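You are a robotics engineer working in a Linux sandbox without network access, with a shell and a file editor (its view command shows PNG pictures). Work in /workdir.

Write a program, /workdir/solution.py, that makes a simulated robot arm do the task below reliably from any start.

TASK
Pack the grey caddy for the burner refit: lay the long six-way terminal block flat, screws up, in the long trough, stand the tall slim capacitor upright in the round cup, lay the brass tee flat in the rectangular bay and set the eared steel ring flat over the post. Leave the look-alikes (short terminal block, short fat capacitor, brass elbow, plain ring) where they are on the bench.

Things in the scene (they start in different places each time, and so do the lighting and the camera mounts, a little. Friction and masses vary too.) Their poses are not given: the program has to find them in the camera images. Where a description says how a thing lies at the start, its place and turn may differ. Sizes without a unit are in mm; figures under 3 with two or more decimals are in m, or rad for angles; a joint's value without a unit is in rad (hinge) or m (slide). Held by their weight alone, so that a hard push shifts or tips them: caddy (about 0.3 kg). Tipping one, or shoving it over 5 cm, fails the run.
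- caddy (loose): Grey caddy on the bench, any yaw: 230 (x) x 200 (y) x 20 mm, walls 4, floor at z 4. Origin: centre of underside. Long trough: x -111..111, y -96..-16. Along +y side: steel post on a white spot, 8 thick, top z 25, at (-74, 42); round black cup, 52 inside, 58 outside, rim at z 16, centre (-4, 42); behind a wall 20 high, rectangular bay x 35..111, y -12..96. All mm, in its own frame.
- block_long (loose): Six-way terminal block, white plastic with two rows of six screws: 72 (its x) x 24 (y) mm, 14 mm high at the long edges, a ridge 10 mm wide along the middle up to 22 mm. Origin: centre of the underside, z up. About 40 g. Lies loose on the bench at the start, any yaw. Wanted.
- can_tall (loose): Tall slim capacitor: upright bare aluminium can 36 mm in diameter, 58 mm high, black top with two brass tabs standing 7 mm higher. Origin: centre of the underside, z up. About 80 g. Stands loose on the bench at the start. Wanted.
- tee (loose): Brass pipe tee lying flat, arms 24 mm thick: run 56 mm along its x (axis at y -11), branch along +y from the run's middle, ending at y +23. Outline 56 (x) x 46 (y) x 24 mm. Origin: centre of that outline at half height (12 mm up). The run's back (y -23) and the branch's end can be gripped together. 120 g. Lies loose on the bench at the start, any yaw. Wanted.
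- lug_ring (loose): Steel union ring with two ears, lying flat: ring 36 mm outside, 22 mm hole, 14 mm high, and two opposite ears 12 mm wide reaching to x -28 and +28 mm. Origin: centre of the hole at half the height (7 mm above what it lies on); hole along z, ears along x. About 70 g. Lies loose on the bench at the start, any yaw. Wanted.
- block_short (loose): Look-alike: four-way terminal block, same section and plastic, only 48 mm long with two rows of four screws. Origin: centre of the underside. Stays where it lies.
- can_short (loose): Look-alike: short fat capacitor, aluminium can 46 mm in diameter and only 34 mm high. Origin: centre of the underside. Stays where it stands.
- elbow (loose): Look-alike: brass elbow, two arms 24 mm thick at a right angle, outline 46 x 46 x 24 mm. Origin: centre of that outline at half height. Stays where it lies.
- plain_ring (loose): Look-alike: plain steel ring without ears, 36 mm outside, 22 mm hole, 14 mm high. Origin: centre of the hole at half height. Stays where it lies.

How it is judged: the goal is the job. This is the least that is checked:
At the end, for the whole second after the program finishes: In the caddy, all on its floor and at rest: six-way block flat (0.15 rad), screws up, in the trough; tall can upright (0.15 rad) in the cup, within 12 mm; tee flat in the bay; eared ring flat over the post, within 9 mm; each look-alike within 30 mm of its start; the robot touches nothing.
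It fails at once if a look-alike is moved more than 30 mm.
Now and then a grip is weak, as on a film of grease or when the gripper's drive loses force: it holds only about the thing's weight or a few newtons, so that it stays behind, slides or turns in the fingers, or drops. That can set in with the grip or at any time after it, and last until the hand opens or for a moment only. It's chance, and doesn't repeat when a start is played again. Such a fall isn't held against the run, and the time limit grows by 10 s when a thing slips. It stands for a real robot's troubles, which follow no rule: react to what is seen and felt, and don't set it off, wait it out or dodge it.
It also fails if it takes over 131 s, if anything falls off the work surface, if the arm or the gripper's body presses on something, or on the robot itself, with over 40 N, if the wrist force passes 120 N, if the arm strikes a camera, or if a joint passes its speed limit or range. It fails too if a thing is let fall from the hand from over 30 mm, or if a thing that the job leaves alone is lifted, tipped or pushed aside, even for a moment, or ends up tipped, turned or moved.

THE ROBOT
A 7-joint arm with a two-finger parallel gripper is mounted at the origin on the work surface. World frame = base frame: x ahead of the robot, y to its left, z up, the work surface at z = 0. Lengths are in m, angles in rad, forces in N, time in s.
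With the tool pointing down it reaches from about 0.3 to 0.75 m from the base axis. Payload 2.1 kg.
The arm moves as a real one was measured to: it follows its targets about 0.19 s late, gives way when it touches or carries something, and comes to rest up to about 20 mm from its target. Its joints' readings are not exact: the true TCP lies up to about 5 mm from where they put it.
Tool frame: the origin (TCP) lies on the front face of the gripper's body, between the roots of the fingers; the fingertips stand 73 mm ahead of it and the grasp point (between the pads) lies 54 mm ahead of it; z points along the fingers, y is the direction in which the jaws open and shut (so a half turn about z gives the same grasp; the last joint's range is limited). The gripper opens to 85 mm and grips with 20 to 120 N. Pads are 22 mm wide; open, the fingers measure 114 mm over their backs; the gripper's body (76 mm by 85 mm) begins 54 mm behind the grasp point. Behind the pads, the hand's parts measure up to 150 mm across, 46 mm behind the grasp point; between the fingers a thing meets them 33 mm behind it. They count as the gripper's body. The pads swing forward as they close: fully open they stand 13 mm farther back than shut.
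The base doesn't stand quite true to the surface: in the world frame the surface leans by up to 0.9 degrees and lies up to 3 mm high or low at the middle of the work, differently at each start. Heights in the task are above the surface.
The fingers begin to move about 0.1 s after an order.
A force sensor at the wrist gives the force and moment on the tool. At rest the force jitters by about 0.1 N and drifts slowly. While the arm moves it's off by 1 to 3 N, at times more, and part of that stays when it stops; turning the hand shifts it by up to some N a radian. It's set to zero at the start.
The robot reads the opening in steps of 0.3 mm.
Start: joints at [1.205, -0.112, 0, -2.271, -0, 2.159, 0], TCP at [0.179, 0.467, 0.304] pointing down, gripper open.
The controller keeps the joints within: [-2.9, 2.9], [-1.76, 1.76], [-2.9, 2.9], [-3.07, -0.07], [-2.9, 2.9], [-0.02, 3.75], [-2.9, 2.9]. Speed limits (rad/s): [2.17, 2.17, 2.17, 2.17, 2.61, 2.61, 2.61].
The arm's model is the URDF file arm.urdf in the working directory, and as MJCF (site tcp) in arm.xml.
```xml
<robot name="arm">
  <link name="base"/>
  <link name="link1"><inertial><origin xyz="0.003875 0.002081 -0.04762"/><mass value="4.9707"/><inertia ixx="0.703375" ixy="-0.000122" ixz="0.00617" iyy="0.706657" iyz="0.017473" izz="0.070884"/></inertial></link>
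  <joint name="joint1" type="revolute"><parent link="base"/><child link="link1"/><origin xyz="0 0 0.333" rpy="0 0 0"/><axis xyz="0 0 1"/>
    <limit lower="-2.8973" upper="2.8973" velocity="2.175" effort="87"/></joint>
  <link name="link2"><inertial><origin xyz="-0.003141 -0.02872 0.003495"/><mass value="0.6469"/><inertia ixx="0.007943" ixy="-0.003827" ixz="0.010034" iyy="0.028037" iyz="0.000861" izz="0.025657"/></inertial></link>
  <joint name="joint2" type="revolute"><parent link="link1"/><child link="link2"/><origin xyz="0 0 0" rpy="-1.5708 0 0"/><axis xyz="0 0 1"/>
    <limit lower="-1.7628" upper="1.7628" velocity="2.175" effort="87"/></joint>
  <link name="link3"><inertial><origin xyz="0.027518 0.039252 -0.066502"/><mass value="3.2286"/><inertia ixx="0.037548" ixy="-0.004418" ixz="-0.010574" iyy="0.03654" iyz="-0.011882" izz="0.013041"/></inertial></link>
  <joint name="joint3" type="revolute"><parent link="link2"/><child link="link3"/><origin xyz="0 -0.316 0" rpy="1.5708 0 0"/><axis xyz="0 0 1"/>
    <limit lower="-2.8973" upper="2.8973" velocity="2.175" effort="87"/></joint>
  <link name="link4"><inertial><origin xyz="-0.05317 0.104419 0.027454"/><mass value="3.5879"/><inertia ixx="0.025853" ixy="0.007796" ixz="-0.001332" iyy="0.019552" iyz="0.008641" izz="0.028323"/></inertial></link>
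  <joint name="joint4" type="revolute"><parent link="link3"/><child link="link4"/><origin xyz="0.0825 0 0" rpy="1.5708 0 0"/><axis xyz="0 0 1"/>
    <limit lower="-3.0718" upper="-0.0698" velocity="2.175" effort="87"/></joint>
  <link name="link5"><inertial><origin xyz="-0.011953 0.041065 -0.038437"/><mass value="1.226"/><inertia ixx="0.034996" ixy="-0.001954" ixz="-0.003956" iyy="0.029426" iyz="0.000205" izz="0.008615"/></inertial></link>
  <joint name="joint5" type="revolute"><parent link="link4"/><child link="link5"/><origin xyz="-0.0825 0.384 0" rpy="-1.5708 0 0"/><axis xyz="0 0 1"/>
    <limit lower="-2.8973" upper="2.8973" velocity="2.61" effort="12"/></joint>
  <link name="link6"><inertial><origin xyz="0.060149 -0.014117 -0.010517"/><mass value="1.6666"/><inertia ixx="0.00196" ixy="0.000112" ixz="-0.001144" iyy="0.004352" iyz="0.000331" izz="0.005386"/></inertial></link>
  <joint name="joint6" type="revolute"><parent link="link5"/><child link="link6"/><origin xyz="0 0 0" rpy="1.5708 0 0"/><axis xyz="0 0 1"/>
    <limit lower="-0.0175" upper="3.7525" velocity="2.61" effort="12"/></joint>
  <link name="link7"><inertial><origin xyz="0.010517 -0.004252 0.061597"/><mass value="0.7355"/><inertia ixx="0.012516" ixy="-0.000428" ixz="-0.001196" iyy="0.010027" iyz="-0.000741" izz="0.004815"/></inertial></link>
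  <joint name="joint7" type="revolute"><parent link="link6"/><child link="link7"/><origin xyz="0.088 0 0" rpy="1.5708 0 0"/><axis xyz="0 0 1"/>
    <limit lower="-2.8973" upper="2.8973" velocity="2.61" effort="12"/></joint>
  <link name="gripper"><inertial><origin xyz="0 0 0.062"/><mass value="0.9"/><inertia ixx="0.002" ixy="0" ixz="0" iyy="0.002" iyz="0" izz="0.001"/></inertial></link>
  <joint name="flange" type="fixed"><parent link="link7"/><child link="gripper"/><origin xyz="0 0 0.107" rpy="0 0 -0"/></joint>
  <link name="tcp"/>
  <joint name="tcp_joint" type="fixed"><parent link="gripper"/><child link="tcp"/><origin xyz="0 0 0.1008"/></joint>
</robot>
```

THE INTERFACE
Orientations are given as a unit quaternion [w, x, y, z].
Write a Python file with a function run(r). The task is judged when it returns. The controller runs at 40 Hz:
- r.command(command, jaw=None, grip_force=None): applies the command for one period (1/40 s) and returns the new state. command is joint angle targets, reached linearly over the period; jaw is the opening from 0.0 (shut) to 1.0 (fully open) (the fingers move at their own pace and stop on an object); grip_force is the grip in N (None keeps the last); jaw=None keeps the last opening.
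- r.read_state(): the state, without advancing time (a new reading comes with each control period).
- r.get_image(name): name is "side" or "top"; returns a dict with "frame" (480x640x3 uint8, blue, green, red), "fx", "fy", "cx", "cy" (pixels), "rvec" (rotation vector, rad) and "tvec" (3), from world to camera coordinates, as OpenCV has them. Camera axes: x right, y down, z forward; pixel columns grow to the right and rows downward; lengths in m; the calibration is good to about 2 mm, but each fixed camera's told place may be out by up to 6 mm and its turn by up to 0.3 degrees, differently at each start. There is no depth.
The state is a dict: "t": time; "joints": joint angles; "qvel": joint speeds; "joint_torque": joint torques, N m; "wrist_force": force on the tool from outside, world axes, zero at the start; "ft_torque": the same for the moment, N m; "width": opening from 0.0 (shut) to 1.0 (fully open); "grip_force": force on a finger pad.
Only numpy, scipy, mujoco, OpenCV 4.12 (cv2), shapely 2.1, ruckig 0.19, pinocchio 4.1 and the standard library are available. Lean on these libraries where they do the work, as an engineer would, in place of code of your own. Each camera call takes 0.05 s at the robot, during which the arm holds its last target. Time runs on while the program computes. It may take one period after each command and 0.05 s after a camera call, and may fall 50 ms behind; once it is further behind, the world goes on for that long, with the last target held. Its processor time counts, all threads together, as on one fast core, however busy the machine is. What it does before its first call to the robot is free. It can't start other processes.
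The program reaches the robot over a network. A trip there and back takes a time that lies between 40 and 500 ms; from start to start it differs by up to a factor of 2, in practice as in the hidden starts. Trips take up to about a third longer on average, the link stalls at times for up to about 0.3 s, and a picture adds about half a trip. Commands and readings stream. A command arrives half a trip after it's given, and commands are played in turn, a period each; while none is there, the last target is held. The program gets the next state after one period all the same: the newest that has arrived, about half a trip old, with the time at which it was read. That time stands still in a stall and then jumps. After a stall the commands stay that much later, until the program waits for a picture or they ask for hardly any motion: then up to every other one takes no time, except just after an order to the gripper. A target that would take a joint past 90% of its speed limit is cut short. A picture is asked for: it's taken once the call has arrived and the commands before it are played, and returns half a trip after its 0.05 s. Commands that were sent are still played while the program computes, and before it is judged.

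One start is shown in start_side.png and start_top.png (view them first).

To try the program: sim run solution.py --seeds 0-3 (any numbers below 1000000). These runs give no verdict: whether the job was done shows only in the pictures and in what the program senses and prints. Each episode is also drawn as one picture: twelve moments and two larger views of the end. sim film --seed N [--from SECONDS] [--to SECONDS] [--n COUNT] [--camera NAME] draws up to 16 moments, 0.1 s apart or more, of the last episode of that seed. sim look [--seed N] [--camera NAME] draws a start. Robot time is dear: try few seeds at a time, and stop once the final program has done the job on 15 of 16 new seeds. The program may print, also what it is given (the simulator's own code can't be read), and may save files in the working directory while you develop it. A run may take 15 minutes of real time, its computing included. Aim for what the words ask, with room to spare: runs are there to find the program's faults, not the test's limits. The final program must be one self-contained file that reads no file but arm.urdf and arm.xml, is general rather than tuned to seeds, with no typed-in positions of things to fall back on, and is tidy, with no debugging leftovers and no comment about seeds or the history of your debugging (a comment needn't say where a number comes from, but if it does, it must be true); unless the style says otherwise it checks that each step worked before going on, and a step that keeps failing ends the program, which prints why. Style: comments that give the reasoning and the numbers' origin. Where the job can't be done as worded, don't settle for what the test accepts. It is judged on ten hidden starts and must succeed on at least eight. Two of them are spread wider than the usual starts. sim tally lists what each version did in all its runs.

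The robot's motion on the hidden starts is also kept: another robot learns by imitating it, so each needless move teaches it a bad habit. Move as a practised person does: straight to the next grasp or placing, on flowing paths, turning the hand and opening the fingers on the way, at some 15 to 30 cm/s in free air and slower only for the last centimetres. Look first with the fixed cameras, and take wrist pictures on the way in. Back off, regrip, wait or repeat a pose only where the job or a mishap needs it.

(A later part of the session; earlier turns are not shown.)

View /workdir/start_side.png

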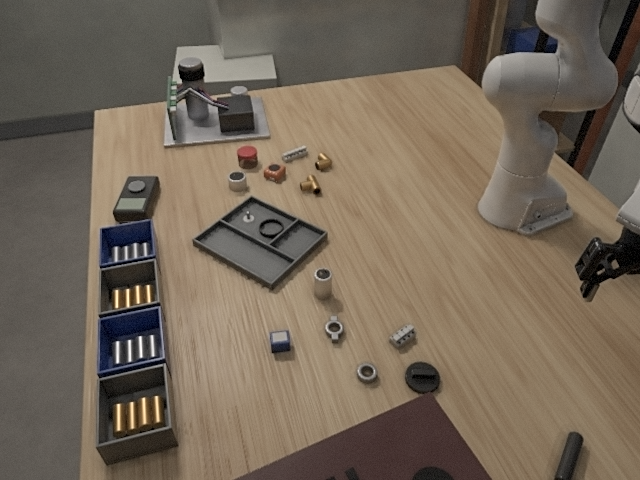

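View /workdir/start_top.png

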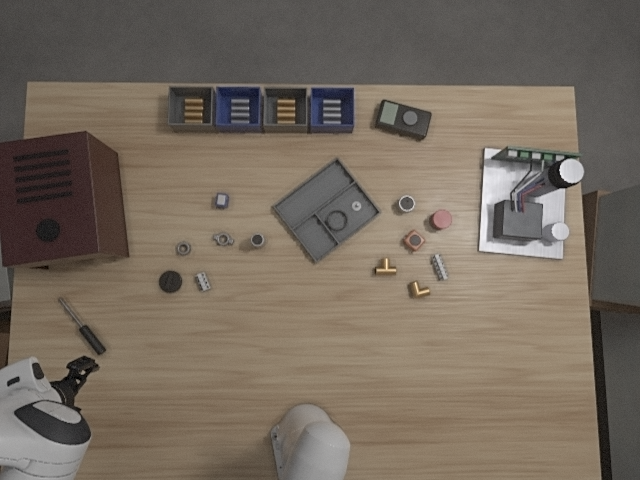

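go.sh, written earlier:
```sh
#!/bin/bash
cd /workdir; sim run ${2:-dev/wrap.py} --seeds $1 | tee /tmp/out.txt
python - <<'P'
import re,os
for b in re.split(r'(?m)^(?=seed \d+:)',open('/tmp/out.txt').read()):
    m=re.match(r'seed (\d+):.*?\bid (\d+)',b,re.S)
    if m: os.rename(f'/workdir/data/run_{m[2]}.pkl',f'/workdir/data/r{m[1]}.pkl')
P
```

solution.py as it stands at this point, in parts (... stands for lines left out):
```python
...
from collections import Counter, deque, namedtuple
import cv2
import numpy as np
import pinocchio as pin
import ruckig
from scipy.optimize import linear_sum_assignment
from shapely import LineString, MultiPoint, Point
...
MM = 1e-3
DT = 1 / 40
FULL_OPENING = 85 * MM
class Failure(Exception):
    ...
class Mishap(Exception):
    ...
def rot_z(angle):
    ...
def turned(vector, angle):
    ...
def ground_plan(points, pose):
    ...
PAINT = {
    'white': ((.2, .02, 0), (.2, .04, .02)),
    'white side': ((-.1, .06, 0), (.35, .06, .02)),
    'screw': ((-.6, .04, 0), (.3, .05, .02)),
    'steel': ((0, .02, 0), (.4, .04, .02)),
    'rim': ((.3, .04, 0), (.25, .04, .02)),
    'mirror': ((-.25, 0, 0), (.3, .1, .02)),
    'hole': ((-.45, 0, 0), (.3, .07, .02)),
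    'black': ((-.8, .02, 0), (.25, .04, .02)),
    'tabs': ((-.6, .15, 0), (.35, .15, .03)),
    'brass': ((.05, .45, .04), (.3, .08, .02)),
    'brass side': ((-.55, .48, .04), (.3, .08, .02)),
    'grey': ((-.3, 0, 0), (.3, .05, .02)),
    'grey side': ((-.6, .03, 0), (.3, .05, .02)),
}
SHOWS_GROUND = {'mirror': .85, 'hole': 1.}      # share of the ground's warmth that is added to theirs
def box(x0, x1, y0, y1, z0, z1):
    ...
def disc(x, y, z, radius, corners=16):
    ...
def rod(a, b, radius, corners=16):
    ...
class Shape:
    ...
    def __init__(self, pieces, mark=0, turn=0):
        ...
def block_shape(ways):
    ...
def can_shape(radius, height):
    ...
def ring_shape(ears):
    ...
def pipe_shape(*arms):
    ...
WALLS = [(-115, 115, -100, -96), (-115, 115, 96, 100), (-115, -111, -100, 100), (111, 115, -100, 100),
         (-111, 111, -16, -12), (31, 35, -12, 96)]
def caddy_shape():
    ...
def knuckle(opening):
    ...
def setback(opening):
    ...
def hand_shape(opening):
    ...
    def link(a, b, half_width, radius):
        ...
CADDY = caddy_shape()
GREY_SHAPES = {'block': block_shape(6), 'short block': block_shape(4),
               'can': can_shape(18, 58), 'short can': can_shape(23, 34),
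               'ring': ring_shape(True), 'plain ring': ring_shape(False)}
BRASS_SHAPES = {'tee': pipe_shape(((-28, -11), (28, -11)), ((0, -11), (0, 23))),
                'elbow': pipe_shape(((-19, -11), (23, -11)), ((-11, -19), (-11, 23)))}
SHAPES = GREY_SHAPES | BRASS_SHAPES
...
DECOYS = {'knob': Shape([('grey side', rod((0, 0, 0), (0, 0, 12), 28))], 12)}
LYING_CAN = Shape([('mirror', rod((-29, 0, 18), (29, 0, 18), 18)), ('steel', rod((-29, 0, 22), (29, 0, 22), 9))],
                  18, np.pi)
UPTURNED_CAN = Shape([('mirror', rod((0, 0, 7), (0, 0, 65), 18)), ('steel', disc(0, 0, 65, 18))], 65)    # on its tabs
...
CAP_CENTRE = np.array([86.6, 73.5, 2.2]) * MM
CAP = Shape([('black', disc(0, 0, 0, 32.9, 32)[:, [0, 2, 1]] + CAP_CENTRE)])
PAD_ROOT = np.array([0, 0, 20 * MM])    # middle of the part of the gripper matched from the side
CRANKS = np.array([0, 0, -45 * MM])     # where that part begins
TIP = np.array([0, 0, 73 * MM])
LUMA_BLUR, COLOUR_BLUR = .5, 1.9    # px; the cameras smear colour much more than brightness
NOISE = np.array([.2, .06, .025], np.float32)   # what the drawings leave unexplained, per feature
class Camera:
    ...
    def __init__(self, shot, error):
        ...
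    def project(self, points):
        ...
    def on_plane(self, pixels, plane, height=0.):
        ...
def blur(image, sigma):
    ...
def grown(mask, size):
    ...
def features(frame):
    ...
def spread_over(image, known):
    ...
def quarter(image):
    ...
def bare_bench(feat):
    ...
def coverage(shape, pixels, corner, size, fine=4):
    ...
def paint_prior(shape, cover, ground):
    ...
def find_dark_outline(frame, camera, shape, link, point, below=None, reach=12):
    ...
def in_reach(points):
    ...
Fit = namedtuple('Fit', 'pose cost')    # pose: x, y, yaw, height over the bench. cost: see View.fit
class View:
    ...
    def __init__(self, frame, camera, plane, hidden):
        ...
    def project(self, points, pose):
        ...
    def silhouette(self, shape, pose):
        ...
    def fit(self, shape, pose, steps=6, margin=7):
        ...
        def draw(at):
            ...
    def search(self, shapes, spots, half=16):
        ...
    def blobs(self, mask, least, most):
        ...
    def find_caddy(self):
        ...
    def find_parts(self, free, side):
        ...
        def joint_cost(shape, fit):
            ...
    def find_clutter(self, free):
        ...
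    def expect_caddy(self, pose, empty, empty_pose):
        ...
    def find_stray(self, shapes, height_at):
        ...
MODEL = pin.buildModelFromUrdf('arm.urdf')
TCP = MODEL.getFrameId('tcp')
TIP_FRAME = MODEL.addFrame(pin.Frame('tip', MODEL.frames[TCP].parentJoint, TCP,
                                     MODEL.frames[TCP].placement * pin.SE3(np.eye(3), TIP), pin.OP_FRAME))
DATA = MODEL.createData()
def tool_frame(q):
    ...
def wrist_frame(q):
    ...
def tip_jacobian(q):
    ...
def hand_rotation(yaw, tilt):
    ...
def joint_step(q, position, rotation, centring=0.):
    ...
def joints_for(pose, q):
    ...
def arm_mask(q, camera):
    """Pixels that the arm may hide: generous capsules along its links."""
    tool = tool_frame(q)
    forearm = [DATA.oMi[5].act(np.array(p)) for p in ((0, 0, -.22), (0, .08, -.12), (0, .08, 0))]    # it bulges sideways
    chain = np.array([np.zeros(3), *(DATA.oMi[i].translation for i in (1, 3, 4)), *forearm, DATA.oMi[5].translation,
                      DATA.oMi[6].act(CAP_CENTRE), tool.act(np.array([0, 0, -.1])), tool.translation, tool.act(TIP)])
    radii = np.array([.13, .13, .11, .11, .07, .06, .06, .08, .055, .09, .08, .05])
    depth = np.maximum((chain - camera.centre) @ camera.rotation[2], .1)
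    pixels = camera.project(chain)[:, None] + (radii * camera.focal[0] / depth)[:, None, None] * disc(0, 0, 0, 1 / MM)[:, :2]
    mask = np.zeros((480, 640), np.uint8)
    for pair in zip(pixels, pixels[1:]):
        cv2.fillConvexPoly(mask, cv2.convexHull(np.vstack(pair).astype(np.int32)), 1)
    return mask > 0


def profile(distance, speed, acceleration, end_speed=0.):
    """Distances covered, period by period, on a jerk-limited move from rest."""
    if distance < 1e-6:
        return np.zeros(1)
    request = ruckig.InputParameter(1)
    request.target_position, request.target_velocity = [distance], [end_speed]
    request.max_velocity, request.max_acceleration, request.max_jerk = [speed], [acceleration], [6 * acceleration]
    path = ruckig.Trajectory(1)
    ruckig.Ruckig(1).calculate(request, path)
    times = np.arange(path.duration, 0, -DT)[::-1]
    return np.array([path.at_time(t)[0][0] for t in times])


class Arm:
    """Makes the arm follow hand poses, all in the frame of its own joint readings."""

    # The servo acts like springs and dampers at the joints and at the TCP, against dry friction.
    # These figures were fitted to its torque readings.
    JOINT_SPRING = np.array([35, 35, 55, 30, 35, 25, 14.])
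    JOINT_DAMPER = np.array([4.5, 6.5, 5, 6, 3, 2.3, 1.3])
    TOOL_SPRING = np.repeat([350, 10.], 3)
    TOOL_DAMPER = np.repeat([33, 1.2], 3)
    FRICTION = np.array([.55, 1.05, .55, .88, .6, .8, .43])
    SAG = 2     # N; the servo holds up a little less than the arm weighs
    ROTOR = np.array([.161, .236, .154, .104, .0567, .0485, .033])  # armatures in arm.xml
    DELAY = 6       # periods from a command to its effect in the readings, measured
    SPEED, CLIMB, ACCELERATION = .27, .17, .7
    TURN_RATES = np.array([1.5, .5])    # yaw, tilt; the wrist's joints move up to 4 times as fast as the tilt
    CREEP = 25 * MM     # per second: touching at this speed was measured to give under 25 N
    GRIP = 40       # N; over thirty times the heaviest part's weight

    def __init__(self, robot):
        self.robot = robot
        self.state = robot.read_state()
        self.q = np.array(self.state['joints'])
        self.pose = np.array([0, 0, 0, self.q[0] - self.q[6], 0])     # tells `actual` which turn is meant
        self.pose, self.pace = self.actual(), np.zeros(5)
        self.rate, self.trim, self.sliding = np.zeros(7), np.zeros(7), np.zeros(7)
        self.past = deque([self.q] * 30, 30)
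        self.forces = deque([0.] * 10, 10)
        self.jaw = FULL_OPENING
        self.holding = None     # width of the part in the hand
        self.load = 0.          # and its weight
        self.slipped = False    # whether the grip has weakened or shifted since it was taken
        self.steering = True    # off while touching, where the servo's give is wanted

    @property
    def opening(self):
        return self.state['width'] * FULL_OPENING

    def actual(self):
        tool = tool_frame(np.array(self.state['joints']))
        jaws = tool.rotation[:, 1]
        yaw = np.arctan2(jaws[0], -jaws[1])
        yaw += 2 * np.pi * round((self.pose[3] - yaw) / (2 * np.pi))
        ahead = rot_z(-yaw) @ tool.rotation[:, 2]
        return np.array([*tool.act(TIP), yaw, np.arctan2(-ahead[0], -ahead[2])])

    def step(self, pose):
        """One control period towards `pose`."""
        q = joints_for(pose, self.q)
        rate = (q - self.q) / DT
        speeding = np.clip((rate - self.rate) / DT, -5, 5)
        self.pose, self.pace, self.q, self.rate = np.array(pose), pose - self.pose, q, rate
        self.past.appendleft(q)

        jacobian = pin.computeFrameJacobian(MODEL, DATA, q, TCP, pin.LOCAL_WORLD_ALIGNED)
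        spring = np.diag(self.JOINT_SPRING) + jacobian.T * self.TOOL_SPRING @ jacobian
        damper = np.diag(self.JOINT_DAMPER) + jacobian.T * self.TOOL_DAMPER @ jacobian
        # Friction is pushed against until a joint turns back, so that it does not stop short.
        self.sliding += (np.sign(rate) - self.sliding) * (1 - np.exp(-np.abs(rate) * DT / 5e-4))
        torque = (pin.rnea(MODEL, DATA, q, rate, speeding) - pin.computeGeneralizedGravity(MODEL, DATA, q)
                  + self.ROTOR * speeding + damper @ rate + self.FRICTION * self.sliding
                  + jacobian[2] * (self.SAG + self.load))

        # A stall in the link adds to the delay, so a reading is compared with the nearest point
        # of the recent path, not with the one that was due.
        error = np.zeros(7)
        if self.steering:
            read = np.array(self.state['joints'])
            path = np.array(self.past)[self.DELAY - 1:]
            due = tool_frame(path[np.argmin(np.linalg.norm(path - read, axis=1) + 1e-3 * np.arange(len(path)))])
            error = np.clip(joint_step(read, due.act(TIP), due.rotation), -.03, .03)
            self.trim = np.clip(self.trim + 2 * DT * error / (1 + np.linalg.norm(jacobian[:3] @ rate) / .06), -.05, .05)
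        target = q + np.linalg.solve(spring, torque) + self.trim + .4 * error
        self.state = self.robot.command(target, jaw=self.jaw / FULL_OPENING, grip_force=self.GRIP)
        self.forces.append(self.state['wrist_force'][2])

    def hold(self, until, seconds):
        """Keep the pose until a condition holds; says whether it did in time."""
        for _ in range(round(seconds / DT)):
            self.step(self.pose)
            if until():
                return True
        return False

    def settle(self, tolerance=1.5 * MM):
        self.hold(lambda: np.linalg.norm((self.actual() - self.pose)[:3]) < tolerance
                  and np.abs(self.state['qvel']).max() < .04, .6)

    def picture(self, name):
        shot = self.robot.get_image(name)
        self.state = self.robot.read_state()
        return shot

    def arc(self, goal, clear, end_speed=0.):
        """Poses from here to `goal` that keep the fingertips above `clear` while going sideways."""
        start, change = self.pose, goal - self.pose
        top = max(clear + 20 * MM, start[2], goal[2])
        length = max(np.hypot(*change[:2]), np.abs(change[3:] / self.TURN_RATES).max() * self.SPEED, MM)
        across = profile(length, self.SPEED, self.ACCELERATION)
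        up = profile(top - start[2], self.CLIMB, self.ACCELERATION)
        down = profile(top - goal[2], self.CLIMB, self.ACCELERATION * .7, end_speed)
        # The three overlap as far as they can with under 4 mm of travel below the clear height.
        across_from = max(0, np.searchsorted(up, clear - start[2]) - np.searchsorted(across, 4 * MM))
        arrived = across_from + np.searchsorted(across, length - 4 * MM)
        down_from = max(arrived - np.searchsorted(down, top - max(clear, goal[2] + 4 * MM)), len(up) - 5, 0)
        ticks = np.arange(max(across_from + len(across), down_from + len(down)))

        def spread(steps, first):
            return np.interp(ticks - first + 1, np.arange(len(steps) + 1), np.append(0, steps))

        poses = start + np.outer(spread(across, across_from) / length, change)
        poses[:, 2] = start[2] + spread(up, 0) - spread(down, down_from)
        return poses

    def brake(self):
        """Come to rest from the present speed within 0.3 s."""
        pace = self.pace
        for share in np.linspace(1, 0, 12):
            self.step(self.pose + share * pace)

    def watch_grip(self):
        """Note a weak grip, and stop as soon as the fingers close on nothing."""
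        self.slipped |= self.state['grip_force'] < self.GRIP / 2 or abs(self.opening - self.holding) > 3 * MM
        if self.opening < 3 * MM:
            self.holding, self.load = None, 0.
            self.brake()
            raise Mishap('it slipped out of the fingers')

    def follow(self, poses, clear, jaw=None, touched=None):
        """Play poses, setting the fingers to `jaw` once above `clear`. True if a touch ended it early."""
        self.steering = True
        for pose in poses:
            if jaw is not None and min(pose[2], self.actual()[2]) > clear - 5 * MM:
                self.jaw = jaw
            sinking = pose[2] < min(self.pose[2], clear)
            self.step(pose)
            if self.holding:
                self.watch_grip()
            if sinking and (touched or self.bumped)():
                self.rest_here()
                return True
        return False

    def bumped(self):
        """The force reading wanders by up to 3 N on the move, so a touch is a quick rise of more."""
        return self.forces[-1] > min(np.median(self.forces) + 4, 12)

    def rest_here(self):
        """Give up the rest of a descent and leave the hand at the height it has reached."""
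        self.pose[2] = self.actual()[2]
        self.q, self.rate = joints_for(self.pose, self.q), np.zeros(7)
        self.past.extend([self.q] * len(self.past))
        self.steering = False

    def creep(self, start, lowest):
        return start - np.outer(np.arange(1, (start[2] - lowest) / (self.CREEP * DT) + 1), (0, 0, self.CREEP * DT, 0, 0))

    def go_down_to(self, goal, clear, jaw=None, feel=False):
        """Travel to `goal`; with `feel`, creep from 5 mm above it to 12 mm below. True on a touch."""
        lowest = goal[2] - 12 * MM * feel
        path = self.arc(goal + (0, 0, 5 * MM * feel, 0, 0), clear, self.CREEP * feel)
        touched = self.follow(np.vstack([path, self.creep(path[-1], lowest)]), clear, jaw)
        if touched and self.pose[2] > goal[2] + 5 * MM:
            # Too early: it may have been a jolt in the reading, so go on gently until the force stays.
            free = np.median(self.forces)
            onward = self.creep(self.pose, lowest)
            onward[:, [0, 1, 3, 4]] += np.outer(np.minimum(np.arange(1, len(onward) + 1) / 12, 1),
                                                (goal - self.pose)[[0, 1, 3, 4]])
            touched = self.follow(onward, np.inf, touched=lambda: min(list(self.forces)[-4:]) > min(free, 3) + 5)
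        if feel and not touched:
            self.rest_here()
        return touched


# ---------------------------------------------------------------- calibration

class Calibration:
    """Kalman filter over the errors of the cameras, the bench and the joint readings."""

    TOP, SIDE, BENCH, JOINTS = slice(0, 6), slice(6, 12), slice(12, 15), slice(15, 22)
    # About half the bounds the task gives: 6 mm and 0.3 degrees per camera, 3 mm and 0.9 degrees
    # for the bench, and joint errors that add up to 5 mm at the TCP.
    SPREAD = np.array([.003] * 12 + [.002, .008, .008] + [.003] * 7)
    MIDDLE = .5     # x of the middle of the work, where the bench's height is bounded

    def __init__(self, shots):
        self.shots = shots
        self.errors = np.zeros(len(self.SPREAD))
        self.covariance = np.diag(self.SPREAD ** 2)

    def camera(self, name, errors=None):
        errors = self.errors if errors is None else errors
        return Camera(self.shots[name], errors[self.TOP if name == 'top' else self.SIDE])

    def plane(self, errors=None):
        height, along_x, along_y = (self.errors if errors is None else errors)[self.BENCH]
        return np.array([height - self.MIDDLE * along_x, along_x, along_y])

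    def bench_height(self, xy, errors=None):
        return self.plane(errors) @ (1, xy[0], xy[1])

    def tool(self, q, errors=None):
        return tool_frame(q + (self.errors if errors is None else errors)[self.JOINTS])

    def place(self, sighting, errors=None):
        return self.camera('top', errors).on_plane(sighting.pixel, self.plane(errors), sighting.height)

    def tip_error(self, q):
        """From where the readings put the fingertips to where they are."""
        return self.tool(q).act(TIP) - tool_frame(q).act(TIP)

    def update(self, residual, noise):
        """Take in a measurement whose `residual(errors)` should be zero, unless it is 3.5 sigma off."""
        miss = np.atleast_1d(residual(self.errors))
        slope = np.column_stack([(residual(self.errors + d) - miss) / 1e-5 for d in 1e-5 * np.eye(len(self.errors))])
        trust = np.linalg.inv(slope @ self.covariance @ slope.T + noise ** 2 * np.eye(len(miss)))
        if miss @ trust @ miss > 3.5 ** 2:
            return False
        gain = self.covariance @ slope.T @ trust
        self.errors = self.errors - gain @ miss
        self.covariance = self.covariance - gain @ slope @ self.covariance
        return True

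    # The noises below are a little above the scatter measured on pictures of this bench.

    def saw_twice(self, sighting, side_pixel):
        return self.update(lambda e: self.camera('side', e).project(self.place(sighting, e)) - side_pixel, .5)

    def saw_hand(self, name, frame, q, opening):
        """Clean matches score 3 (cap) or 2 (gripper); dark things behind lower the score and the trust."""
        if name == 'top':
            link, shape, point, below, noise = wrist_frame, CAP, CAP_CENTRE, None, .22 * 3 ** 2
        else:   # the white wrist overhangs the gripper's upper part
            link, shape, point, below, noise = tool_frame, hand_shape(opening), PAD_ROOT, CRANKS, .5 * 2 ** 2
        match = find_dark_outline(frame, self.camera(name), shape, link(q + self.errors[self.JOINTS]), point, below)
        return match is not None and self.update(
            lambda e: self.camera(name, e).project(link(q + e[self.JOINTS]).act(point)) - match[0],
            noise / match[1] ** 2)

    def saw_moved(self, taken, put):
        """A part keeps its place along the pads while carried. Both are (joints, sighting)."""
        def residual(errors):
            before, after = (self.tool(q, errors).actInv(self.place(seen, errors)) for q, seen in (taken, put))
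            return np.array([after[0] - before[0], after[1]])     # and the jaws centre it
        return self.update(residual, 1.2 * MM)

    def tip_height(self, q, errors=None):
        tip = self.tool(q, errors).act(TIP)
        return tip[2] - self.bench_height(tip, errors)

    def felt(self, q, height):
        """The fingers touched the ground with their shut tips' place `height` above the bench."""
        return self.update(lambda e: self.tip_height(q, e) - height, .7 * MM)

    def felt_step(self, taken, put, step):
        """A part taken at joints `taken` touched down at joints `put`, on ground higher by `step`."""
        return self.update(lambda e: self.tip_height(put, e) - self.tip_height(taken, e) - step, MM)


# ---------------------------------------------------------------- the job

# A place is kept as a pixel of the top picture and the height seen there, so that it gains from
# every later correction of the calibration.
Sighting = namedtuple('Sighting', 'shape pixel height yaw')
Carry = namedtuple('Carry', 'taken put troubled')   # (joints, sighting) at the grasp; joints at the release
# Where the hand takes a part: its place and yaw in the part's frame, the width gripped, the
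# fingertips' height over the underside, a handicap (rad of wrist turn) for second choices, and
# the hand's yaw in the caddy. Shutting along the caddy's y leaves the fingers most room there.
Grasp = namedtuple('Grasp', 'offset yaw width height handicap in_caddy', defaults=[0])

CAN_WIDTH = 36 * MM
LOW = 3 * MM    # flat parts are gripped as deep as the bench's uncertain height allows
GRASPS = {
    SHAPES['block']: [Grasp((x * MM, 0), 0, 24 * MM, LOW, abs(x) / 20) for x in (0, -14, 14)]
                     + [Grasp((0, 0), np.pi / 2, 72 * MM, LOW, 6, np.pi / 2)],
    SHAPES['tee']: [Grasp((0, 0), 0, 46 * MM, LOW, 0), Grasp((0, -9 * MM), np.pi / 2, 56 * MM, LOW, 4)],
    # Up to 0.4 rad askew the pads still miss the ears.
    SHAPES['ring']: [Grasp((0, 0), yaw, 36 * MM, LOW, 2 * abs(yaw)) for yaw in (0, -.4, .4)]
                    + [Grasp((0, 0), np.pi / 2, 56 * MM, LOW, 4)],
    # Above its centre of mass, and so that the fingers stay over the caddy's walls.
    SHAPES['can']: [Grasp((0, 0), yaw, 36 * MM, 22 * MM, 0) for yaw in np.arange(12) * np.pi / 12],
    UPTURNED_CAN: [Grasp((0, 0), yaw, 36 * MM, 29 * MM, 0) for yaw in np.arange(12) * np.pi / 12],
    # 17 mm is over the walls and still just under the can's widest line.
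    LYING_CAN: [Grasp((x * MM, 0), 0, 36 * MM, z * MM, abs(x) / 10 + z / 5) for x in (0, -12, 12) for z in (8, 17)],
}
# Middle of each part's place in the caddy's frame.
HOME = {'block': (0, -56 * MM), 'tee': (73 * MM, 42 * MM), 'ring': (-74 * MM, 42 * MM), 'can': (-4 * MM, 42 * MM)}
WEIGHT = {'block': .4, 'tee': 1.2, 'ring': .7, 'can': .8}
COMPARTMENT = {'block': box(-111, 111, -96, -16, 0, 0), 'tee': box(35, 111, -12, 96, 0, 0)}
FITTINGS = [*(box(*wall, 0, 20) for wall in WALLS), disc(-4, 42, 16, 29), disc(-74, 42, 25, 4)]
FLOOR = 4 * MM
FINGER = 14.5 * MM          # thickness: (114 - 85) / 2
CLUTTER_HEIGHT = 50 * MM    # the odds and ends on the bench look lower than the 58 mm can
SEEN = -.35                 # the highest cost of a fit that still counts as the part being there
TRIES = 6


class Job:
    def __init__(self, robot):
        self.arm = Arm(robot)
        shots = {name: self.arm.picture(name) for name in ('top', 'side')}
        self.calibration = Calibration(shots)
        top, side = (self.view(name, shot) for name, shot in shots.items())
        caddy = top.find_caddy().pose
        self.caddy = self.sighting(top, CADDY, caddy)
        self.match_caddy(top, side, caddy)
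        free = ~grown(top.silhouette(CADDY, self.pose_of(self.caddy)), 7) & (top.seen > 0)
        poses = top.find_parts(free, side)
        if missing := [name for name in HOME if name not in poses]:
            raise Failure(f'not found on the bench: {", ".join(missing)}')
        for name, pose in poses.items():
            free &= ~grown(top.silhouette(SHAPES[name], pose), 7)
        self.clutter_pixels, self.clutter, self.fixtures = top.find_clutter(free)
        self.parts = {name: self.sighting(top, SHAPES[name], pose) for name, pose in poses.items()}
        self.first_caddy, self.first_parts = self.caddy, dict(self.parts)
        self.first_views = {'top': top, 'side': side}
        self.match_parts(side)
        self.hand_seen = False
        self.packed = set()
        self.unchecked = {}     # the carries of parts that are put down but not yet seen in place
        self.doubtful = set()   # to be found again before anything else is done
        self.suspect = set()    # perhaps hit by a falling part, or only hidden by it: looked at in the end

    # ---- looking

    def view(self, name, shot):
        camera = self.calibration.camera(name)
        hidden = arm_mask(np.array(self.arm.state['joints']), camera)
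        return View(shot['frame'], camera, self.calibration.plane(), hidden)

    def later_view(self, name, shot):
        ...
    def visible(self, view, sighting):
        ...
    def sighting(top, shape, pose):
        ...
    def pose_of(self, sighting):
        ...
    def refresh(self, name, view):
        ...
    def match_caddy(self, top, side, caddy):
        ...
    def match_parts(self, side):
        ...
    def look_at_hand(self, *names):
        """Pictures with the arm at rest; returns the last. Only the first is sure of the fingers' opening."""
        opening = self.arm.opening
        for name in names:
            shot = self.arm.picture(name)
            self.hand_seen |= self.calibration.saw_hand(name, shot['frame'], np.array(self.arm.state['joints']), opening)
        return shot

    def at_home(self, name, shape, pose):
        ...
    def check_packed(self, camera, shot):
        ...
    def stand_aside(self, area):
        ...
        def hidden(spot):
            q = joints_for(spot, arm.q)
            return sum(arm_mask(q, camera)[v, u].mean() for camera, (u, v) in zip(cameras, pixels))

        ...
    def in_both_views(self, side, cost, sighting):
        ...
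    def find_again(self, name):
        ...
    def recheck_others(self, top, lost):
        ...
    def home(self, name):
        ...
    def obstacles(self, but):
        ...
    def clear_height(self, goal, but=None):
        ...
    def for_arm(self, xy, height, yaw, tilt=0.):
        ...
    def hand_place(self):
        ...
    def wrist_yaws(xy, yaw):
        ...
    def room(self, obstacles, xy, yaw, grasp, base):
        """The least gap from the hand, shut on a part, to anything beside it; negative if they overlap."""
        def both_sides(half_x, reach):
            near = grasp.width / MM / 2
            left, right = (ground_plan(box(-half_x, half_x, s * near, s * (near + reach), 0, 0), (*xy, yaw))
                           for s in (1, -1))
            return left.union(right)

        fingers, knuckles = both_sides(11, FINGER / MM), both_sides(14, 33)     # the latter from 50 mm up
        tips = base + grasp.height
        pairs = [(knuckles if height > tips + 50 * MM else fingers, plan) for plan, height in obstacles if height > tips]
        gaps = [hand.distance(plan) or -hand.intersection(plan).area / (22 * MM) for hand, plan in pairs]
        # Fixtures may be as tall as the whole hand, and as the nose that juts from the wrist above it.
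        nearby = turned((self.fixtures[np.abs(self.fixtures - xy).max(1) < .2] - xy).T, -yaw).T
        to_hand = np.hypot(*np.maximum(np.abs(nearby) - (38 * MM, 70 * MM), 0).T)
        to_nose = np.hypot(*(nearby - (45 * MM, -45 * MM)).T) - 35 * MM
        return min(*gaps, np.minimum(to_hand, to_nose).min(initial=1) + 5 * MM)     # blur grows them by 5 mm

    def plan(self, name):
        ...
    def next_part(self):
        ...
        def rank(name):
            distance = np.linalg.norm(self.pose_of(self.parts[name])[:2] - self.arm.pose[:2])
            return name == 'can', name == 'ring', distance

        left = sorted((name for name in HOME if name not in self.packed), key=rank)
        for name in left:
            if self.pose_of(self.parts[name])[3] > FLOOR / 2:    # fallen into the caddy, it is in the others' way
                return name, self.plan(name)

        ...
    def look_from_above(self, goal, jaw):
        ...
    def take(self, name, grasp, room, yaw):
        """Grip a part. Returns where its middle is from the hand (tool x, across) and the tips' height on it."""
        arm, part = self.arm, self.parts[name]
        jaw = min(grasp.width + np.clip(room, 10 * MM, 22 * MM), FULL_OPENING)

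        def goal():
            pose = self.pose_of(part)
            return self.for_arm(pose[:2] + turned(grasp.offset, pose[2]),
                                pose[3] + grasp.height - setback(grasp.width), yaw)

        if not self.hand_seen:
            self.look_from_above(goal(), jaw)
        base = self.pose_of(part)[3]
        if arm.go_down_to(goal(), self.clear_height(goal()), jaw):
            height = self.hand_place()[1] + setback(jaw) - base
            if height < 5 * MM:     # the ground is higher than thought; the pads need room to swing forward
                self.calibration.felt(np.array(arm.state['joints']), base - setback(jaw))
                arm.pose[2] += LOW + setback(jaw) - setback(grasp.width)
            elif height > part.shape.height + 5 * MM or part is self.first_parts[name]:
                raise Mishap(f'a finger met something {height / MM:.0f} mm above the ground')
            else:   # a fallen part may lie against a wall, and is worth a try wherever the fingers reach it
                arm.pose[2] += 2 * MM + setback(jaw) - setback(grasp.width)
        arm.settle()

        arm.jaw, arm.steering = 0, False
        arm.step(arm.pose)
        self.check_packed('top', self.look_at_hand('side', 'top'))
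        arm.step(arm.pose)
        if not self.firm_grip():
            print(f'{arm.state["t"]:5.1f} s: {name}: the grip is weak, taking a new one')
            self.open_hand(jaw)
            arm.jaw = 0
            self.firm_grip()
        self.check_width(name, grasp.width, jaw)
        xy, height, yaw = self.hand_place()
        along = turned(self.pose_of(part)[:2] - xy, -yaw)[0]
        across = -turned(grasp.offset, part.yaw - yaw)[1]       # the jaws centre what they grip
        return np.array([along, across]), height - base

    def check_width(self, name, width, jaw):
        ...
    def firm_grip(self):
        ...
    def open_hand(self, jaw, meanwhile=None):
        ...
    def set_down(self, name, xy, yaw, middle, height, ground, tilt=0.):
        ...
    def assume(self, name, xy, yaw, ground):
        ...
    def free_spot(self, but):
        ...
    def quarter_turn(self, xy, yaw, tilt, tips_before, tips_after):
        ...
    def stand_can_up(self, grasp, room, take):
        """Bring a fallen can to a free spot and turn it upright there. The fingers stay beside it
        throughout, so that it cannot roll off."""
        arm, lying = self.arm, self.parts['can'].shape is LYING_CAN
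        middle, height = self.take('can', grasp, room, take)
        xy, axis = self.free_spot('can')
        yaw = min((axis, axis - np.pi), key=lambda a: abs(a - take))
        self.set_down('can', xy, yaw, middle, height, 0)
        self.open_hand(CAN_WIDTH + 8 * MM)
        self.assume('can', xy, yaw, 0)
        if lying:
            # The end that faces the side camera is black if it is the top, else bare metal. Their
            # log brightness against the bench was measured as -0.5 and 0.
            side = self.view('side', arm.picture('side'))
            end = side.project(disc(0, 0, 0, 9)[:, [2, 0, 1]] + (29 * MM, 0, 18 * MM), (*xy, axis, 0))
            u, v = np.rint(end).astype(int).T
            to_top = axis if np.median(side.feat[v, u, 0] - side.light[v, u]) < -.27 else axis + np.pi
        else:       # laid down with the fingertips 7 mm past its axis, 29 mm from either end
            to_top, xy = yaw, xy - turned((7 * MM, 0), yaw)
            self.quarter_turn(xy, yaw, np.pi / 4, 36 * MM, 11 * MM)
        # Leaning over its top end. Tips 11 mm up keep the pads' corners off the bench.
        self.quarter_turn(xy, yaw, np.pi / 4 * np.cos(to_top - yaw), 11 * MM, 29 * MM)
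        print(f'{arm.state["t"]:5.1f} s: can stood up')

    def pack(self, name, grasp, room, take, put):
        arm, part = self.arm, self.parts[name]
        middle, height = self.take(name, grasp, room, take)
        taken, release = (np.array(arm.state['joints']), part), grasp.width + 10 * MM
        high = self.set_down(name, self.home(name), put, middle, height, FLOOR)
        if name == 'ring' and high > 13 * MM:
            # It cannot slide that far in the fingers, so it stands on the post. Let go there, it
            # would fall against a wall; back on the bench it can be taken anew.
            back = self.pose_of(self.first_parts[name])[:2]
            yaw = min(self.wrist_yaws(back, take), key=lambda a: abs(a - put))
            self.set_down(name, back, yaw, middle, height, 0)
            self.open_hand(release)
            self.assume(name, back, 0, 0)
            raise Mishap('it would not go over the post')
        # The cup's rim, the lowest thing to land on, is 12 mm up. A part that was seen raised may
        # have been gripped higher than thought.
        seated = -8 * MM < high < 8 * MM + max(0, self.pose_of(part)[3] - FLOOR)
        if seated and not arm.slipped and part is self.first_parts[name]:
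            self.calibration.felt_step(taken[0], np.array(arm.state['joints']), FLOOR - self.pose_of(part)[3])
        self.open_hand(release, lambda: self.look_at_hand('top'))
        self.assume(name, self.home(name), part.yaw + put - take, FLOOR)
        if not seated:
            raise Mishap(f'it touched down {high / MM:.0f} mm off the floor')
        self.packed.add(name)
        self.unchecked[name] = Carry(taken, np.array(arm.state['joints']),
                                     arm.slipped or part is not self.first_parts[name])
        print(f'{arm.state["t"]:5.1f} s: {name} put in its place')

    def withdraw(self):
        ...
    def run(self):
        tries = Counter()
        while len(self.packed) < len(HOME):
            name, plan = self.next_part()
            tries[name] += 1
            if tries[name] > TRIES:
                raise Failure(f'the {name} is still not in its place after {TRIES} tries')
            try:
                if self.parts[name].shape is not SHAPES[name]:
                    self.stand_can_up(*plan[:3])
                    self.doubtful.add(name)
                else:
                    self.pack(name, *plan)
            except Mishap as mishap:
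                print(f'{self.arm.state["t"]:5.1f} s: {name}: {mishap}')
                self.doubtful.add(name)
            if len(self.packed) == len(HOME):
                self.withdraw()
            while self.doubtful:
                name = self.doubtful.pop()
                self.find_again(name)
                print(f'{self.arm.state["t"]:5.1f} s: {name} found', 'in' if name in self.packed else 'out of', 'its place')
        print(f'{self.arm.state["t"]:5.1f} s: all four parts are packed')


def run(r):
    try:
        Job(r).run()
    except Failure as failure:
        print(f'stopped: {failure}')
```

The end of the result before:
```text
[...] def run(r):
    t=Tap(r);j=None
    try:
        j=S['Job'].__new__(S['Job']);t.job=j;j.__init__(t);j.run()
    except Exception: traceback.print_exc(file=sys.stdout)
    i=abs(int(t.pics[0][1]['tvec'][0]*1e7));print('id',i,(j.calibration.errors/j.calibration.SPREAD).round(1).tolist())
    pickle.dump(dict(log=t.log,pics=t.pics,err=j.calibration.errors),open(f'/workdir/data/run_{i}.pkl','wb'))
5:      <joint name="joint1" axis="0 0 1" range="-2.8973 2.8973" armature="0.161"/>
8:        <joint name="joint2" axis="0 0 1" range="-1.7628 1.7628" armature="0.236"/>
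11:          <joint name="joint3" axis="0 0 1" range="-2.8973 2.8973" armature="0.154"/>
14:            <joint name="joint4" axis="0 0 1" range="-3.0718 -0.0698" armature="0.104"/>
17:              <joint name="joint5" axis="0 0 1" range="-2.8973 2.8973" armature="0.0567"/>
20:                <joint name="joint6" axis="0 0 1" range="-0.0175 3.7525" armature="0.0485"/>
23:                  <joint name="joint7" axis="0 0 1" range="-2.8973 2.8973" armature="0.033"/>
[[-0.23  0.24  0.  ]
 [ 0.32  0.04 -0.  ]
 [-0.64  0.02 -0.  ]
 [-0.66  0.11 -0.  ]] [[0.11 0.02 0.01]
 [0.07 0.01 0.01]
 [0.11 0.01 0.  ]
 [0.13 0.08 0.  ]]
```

```bash
cd /workdir; export OPENBLAS_NUM_THREADS=1; python - <<'P'
exec(open('dev/ed.py').read())
rep("""    forearm = [DATA.oMi[5].act(np.array(p)) for p in ((0, 0, -.22), (0, .08, -.12), (0, .08, 0))]    # it bulges sideways
""","""    forearm = [DATA.oMi[5].act(np.array(p)) for p in ((0, 0, -.22), (0, .08, -.12), (0, .08, 0))]    # it is cranked
""")
rep("""    pixels = camera.project(chain)[:, None] + (radii * camera.focal[0] / depth)[:, None, None] * disc(0, 0, 0, 1 / MM)[:, :2]
""","""    circle = disc(0, 0, 0, 1 / MM)[:, :2]
    pixels = camera.project(chain)[:, None] + (radii * camera.focal[0] / depth)[:, None, None] * circle
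""")
rep("""        return start - np.outer(np.arange(1, (start[2] - lowest) / (self.CREEP * DT) + 1), (0, 0, self.CREEP * DT, 0, 0))
""","""        step = self.CREEP * DT
        return start - np.outer(np.arange(1, (start[2] - lowest) / step + 1), (0, 0, step, 0, 0))
""")
rep("""        pairs = [(knuckles if height > tips + 50 * MM else fingers, plan) for plan, height in obstacles if height > tips]
""","""        pairs = [(knuckles if top > tips + 50 * MM else fingers, plan) for plan, top in obstacles if top > tips]
""")
s=s.replace("np.array(self.arm.state['joints'])","self.arm.joints").replace("np.array(arm.state['joints'])","arm.joints").replace("np.array(self.state['joints'])","self.joints")
rep("""    @property
    def opening(self):""","""    @property
    def joints(self):
        return np.array(self.state['joints'])

    @property
    def opening(self):""")
rep("""    # ---- looking
""","""    def say(self, news):
        print(f'{self.arm.state["t"]:5.1f} s: {news}')

    # ---- looking
""")
rep("""print(f'{self.arm.state["t"]:5.1f} s: {name} found', 'in' if name in self.packed else 'out of', 'its place')""","""self.say(f'{name} found {"in" if name in self.packed else "out of"} its place')""")
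for a in ("""print(f'{arm.state["t"]:5.1f} s: ""","""print(f'{self.arm.state["t"]:5.1f} s: """):
    s=s.replace(a+"{news}","@@").replace(a,"self.say(f'").replace("@@",a+"{news}")
s=s.replace("self.say(f'can stood","self.say('can stood").replace("self.say(f'all four","self.say('all four")
rep("""        self.unchecked[name] = Carry(taken, arm.joints,
                                     arm.slipped""","""        self.unchecked[name] = Carry(taken, arm.joints, arm.slipped""")
rep("""                return name, self.plan(name)

        plans""","""                return name, self.plan(name)
        plans""")
rep("""        for camera, (u, v)""","""        for camera, (u, v)""") if 0 else None
rep("""def run(r):
""","""def run(r):
""")
save()
P
awk 'length>120{print NR": "$0}' solution.py; grep -n "say(\|print(" solution.py
python - <<'P'
import ast,re
s=open('/workdir/solution.py').read();t=ast.parse(s)
names={n.name for n in ast.walk(t) if isinstance(n,(ast.FunctionDef,ast.ClassDef))}|{n.id for n in ast.walk(t) if isinstance(n,ast.Name) and isinstance(n.ctx,ast.Store)}|{n.attr for n in ast.walk(t) if isinstance(n,ast.Attribute) and isinstance(n.ctx,ast.Store)}|{a.asname or a.name for n in ast.walk(t) if isinstance(n,(ast.Import,ast.ImportFrom)) for a in n.names}
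print([n for n in names if len(re.findall(r'\b'+n+r'\b',s))<2])
for f in ast.walk(t):
  if isinstance(f,ast.FunctionDef):
    st={n.id for n in ast.walk(f) if isinstance(n,ast.Name) and isinstance(n.ctx,ast.Store)}|{a.arg for a in f.args.args};ld={n.id for n in ast.walk(f) if isinstance(n,ast.Name) and isinstance(n.ctx,ast.Load)}
    if st-ld-{'_'}:print(f.name,st-ld)
P
cat > dev/flip.py <<'P'
exec(open('/workdir/dev/drop.py').read())
exec(compile(src.replace("< -.27 else axis + np.pi","> -.27 else axis + np.pi"),'solution.py','exec'),S)
P
dev/go.sh 9 dev/flip.py
```

```text
931:    def say(self, news):
932:        print(f'{self.arm.state["t"]:5.1f} s: {news}')
1220:            self.say(f'{name}: the grip is weak, taking a new one')
1321:        self.say('can stood up')
1348:        self.say(f'{name} put in its place')
1376:                self.say(f'{name}: {mishap}')
1383:                self.say(f'{name} found {"in" if name in self.packed else "out of"} its place')
1384:        self.say('all four parts are packed')
1391:        print(f'stopped: {failure}')
['target_velocity', 'max_jerk', 'max_velocity', 'max_acceleration', 'target_position']
seed 9: ran (77.8 s, 1.06 s of it while the program computed)
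  peaks (forces smoothed over 0.04 s; joint_speed as a share of its limit): {'wrist_N': 8.36, 'joint_speed': 0.62}
  printed:
      7.2 s: tee put in its place
     14.5 s: block put in its place
     21.2 s: ring put in its place
       DROP can 24.5
     25.5 s: can: it slipped out of the fingers
     27.8 s: can found out of its place
     41.3 s: can stood up
     44.4 s: can found out of its place
     66.2 s: can stood up
     69.5 s: can found out of its place
     75.0 s: can put in its place
     76.4 s: all four parts are packed
    id 62669 [-1.8, -0.8, -0.3, 0.2, -0.6, -0.8, -0.6, -0.6, 1.2, 1.3, 0.4, 1.0, -1.0, -1.4, -0.5, 0.5, 0.9, 0.3, -0.3, 0.2, -0.5, -0.0]
seed 9 drawn, picture: /workdir/pics/film_110_9.png
1 run
```

View /workdir/pics/film_110_9.png

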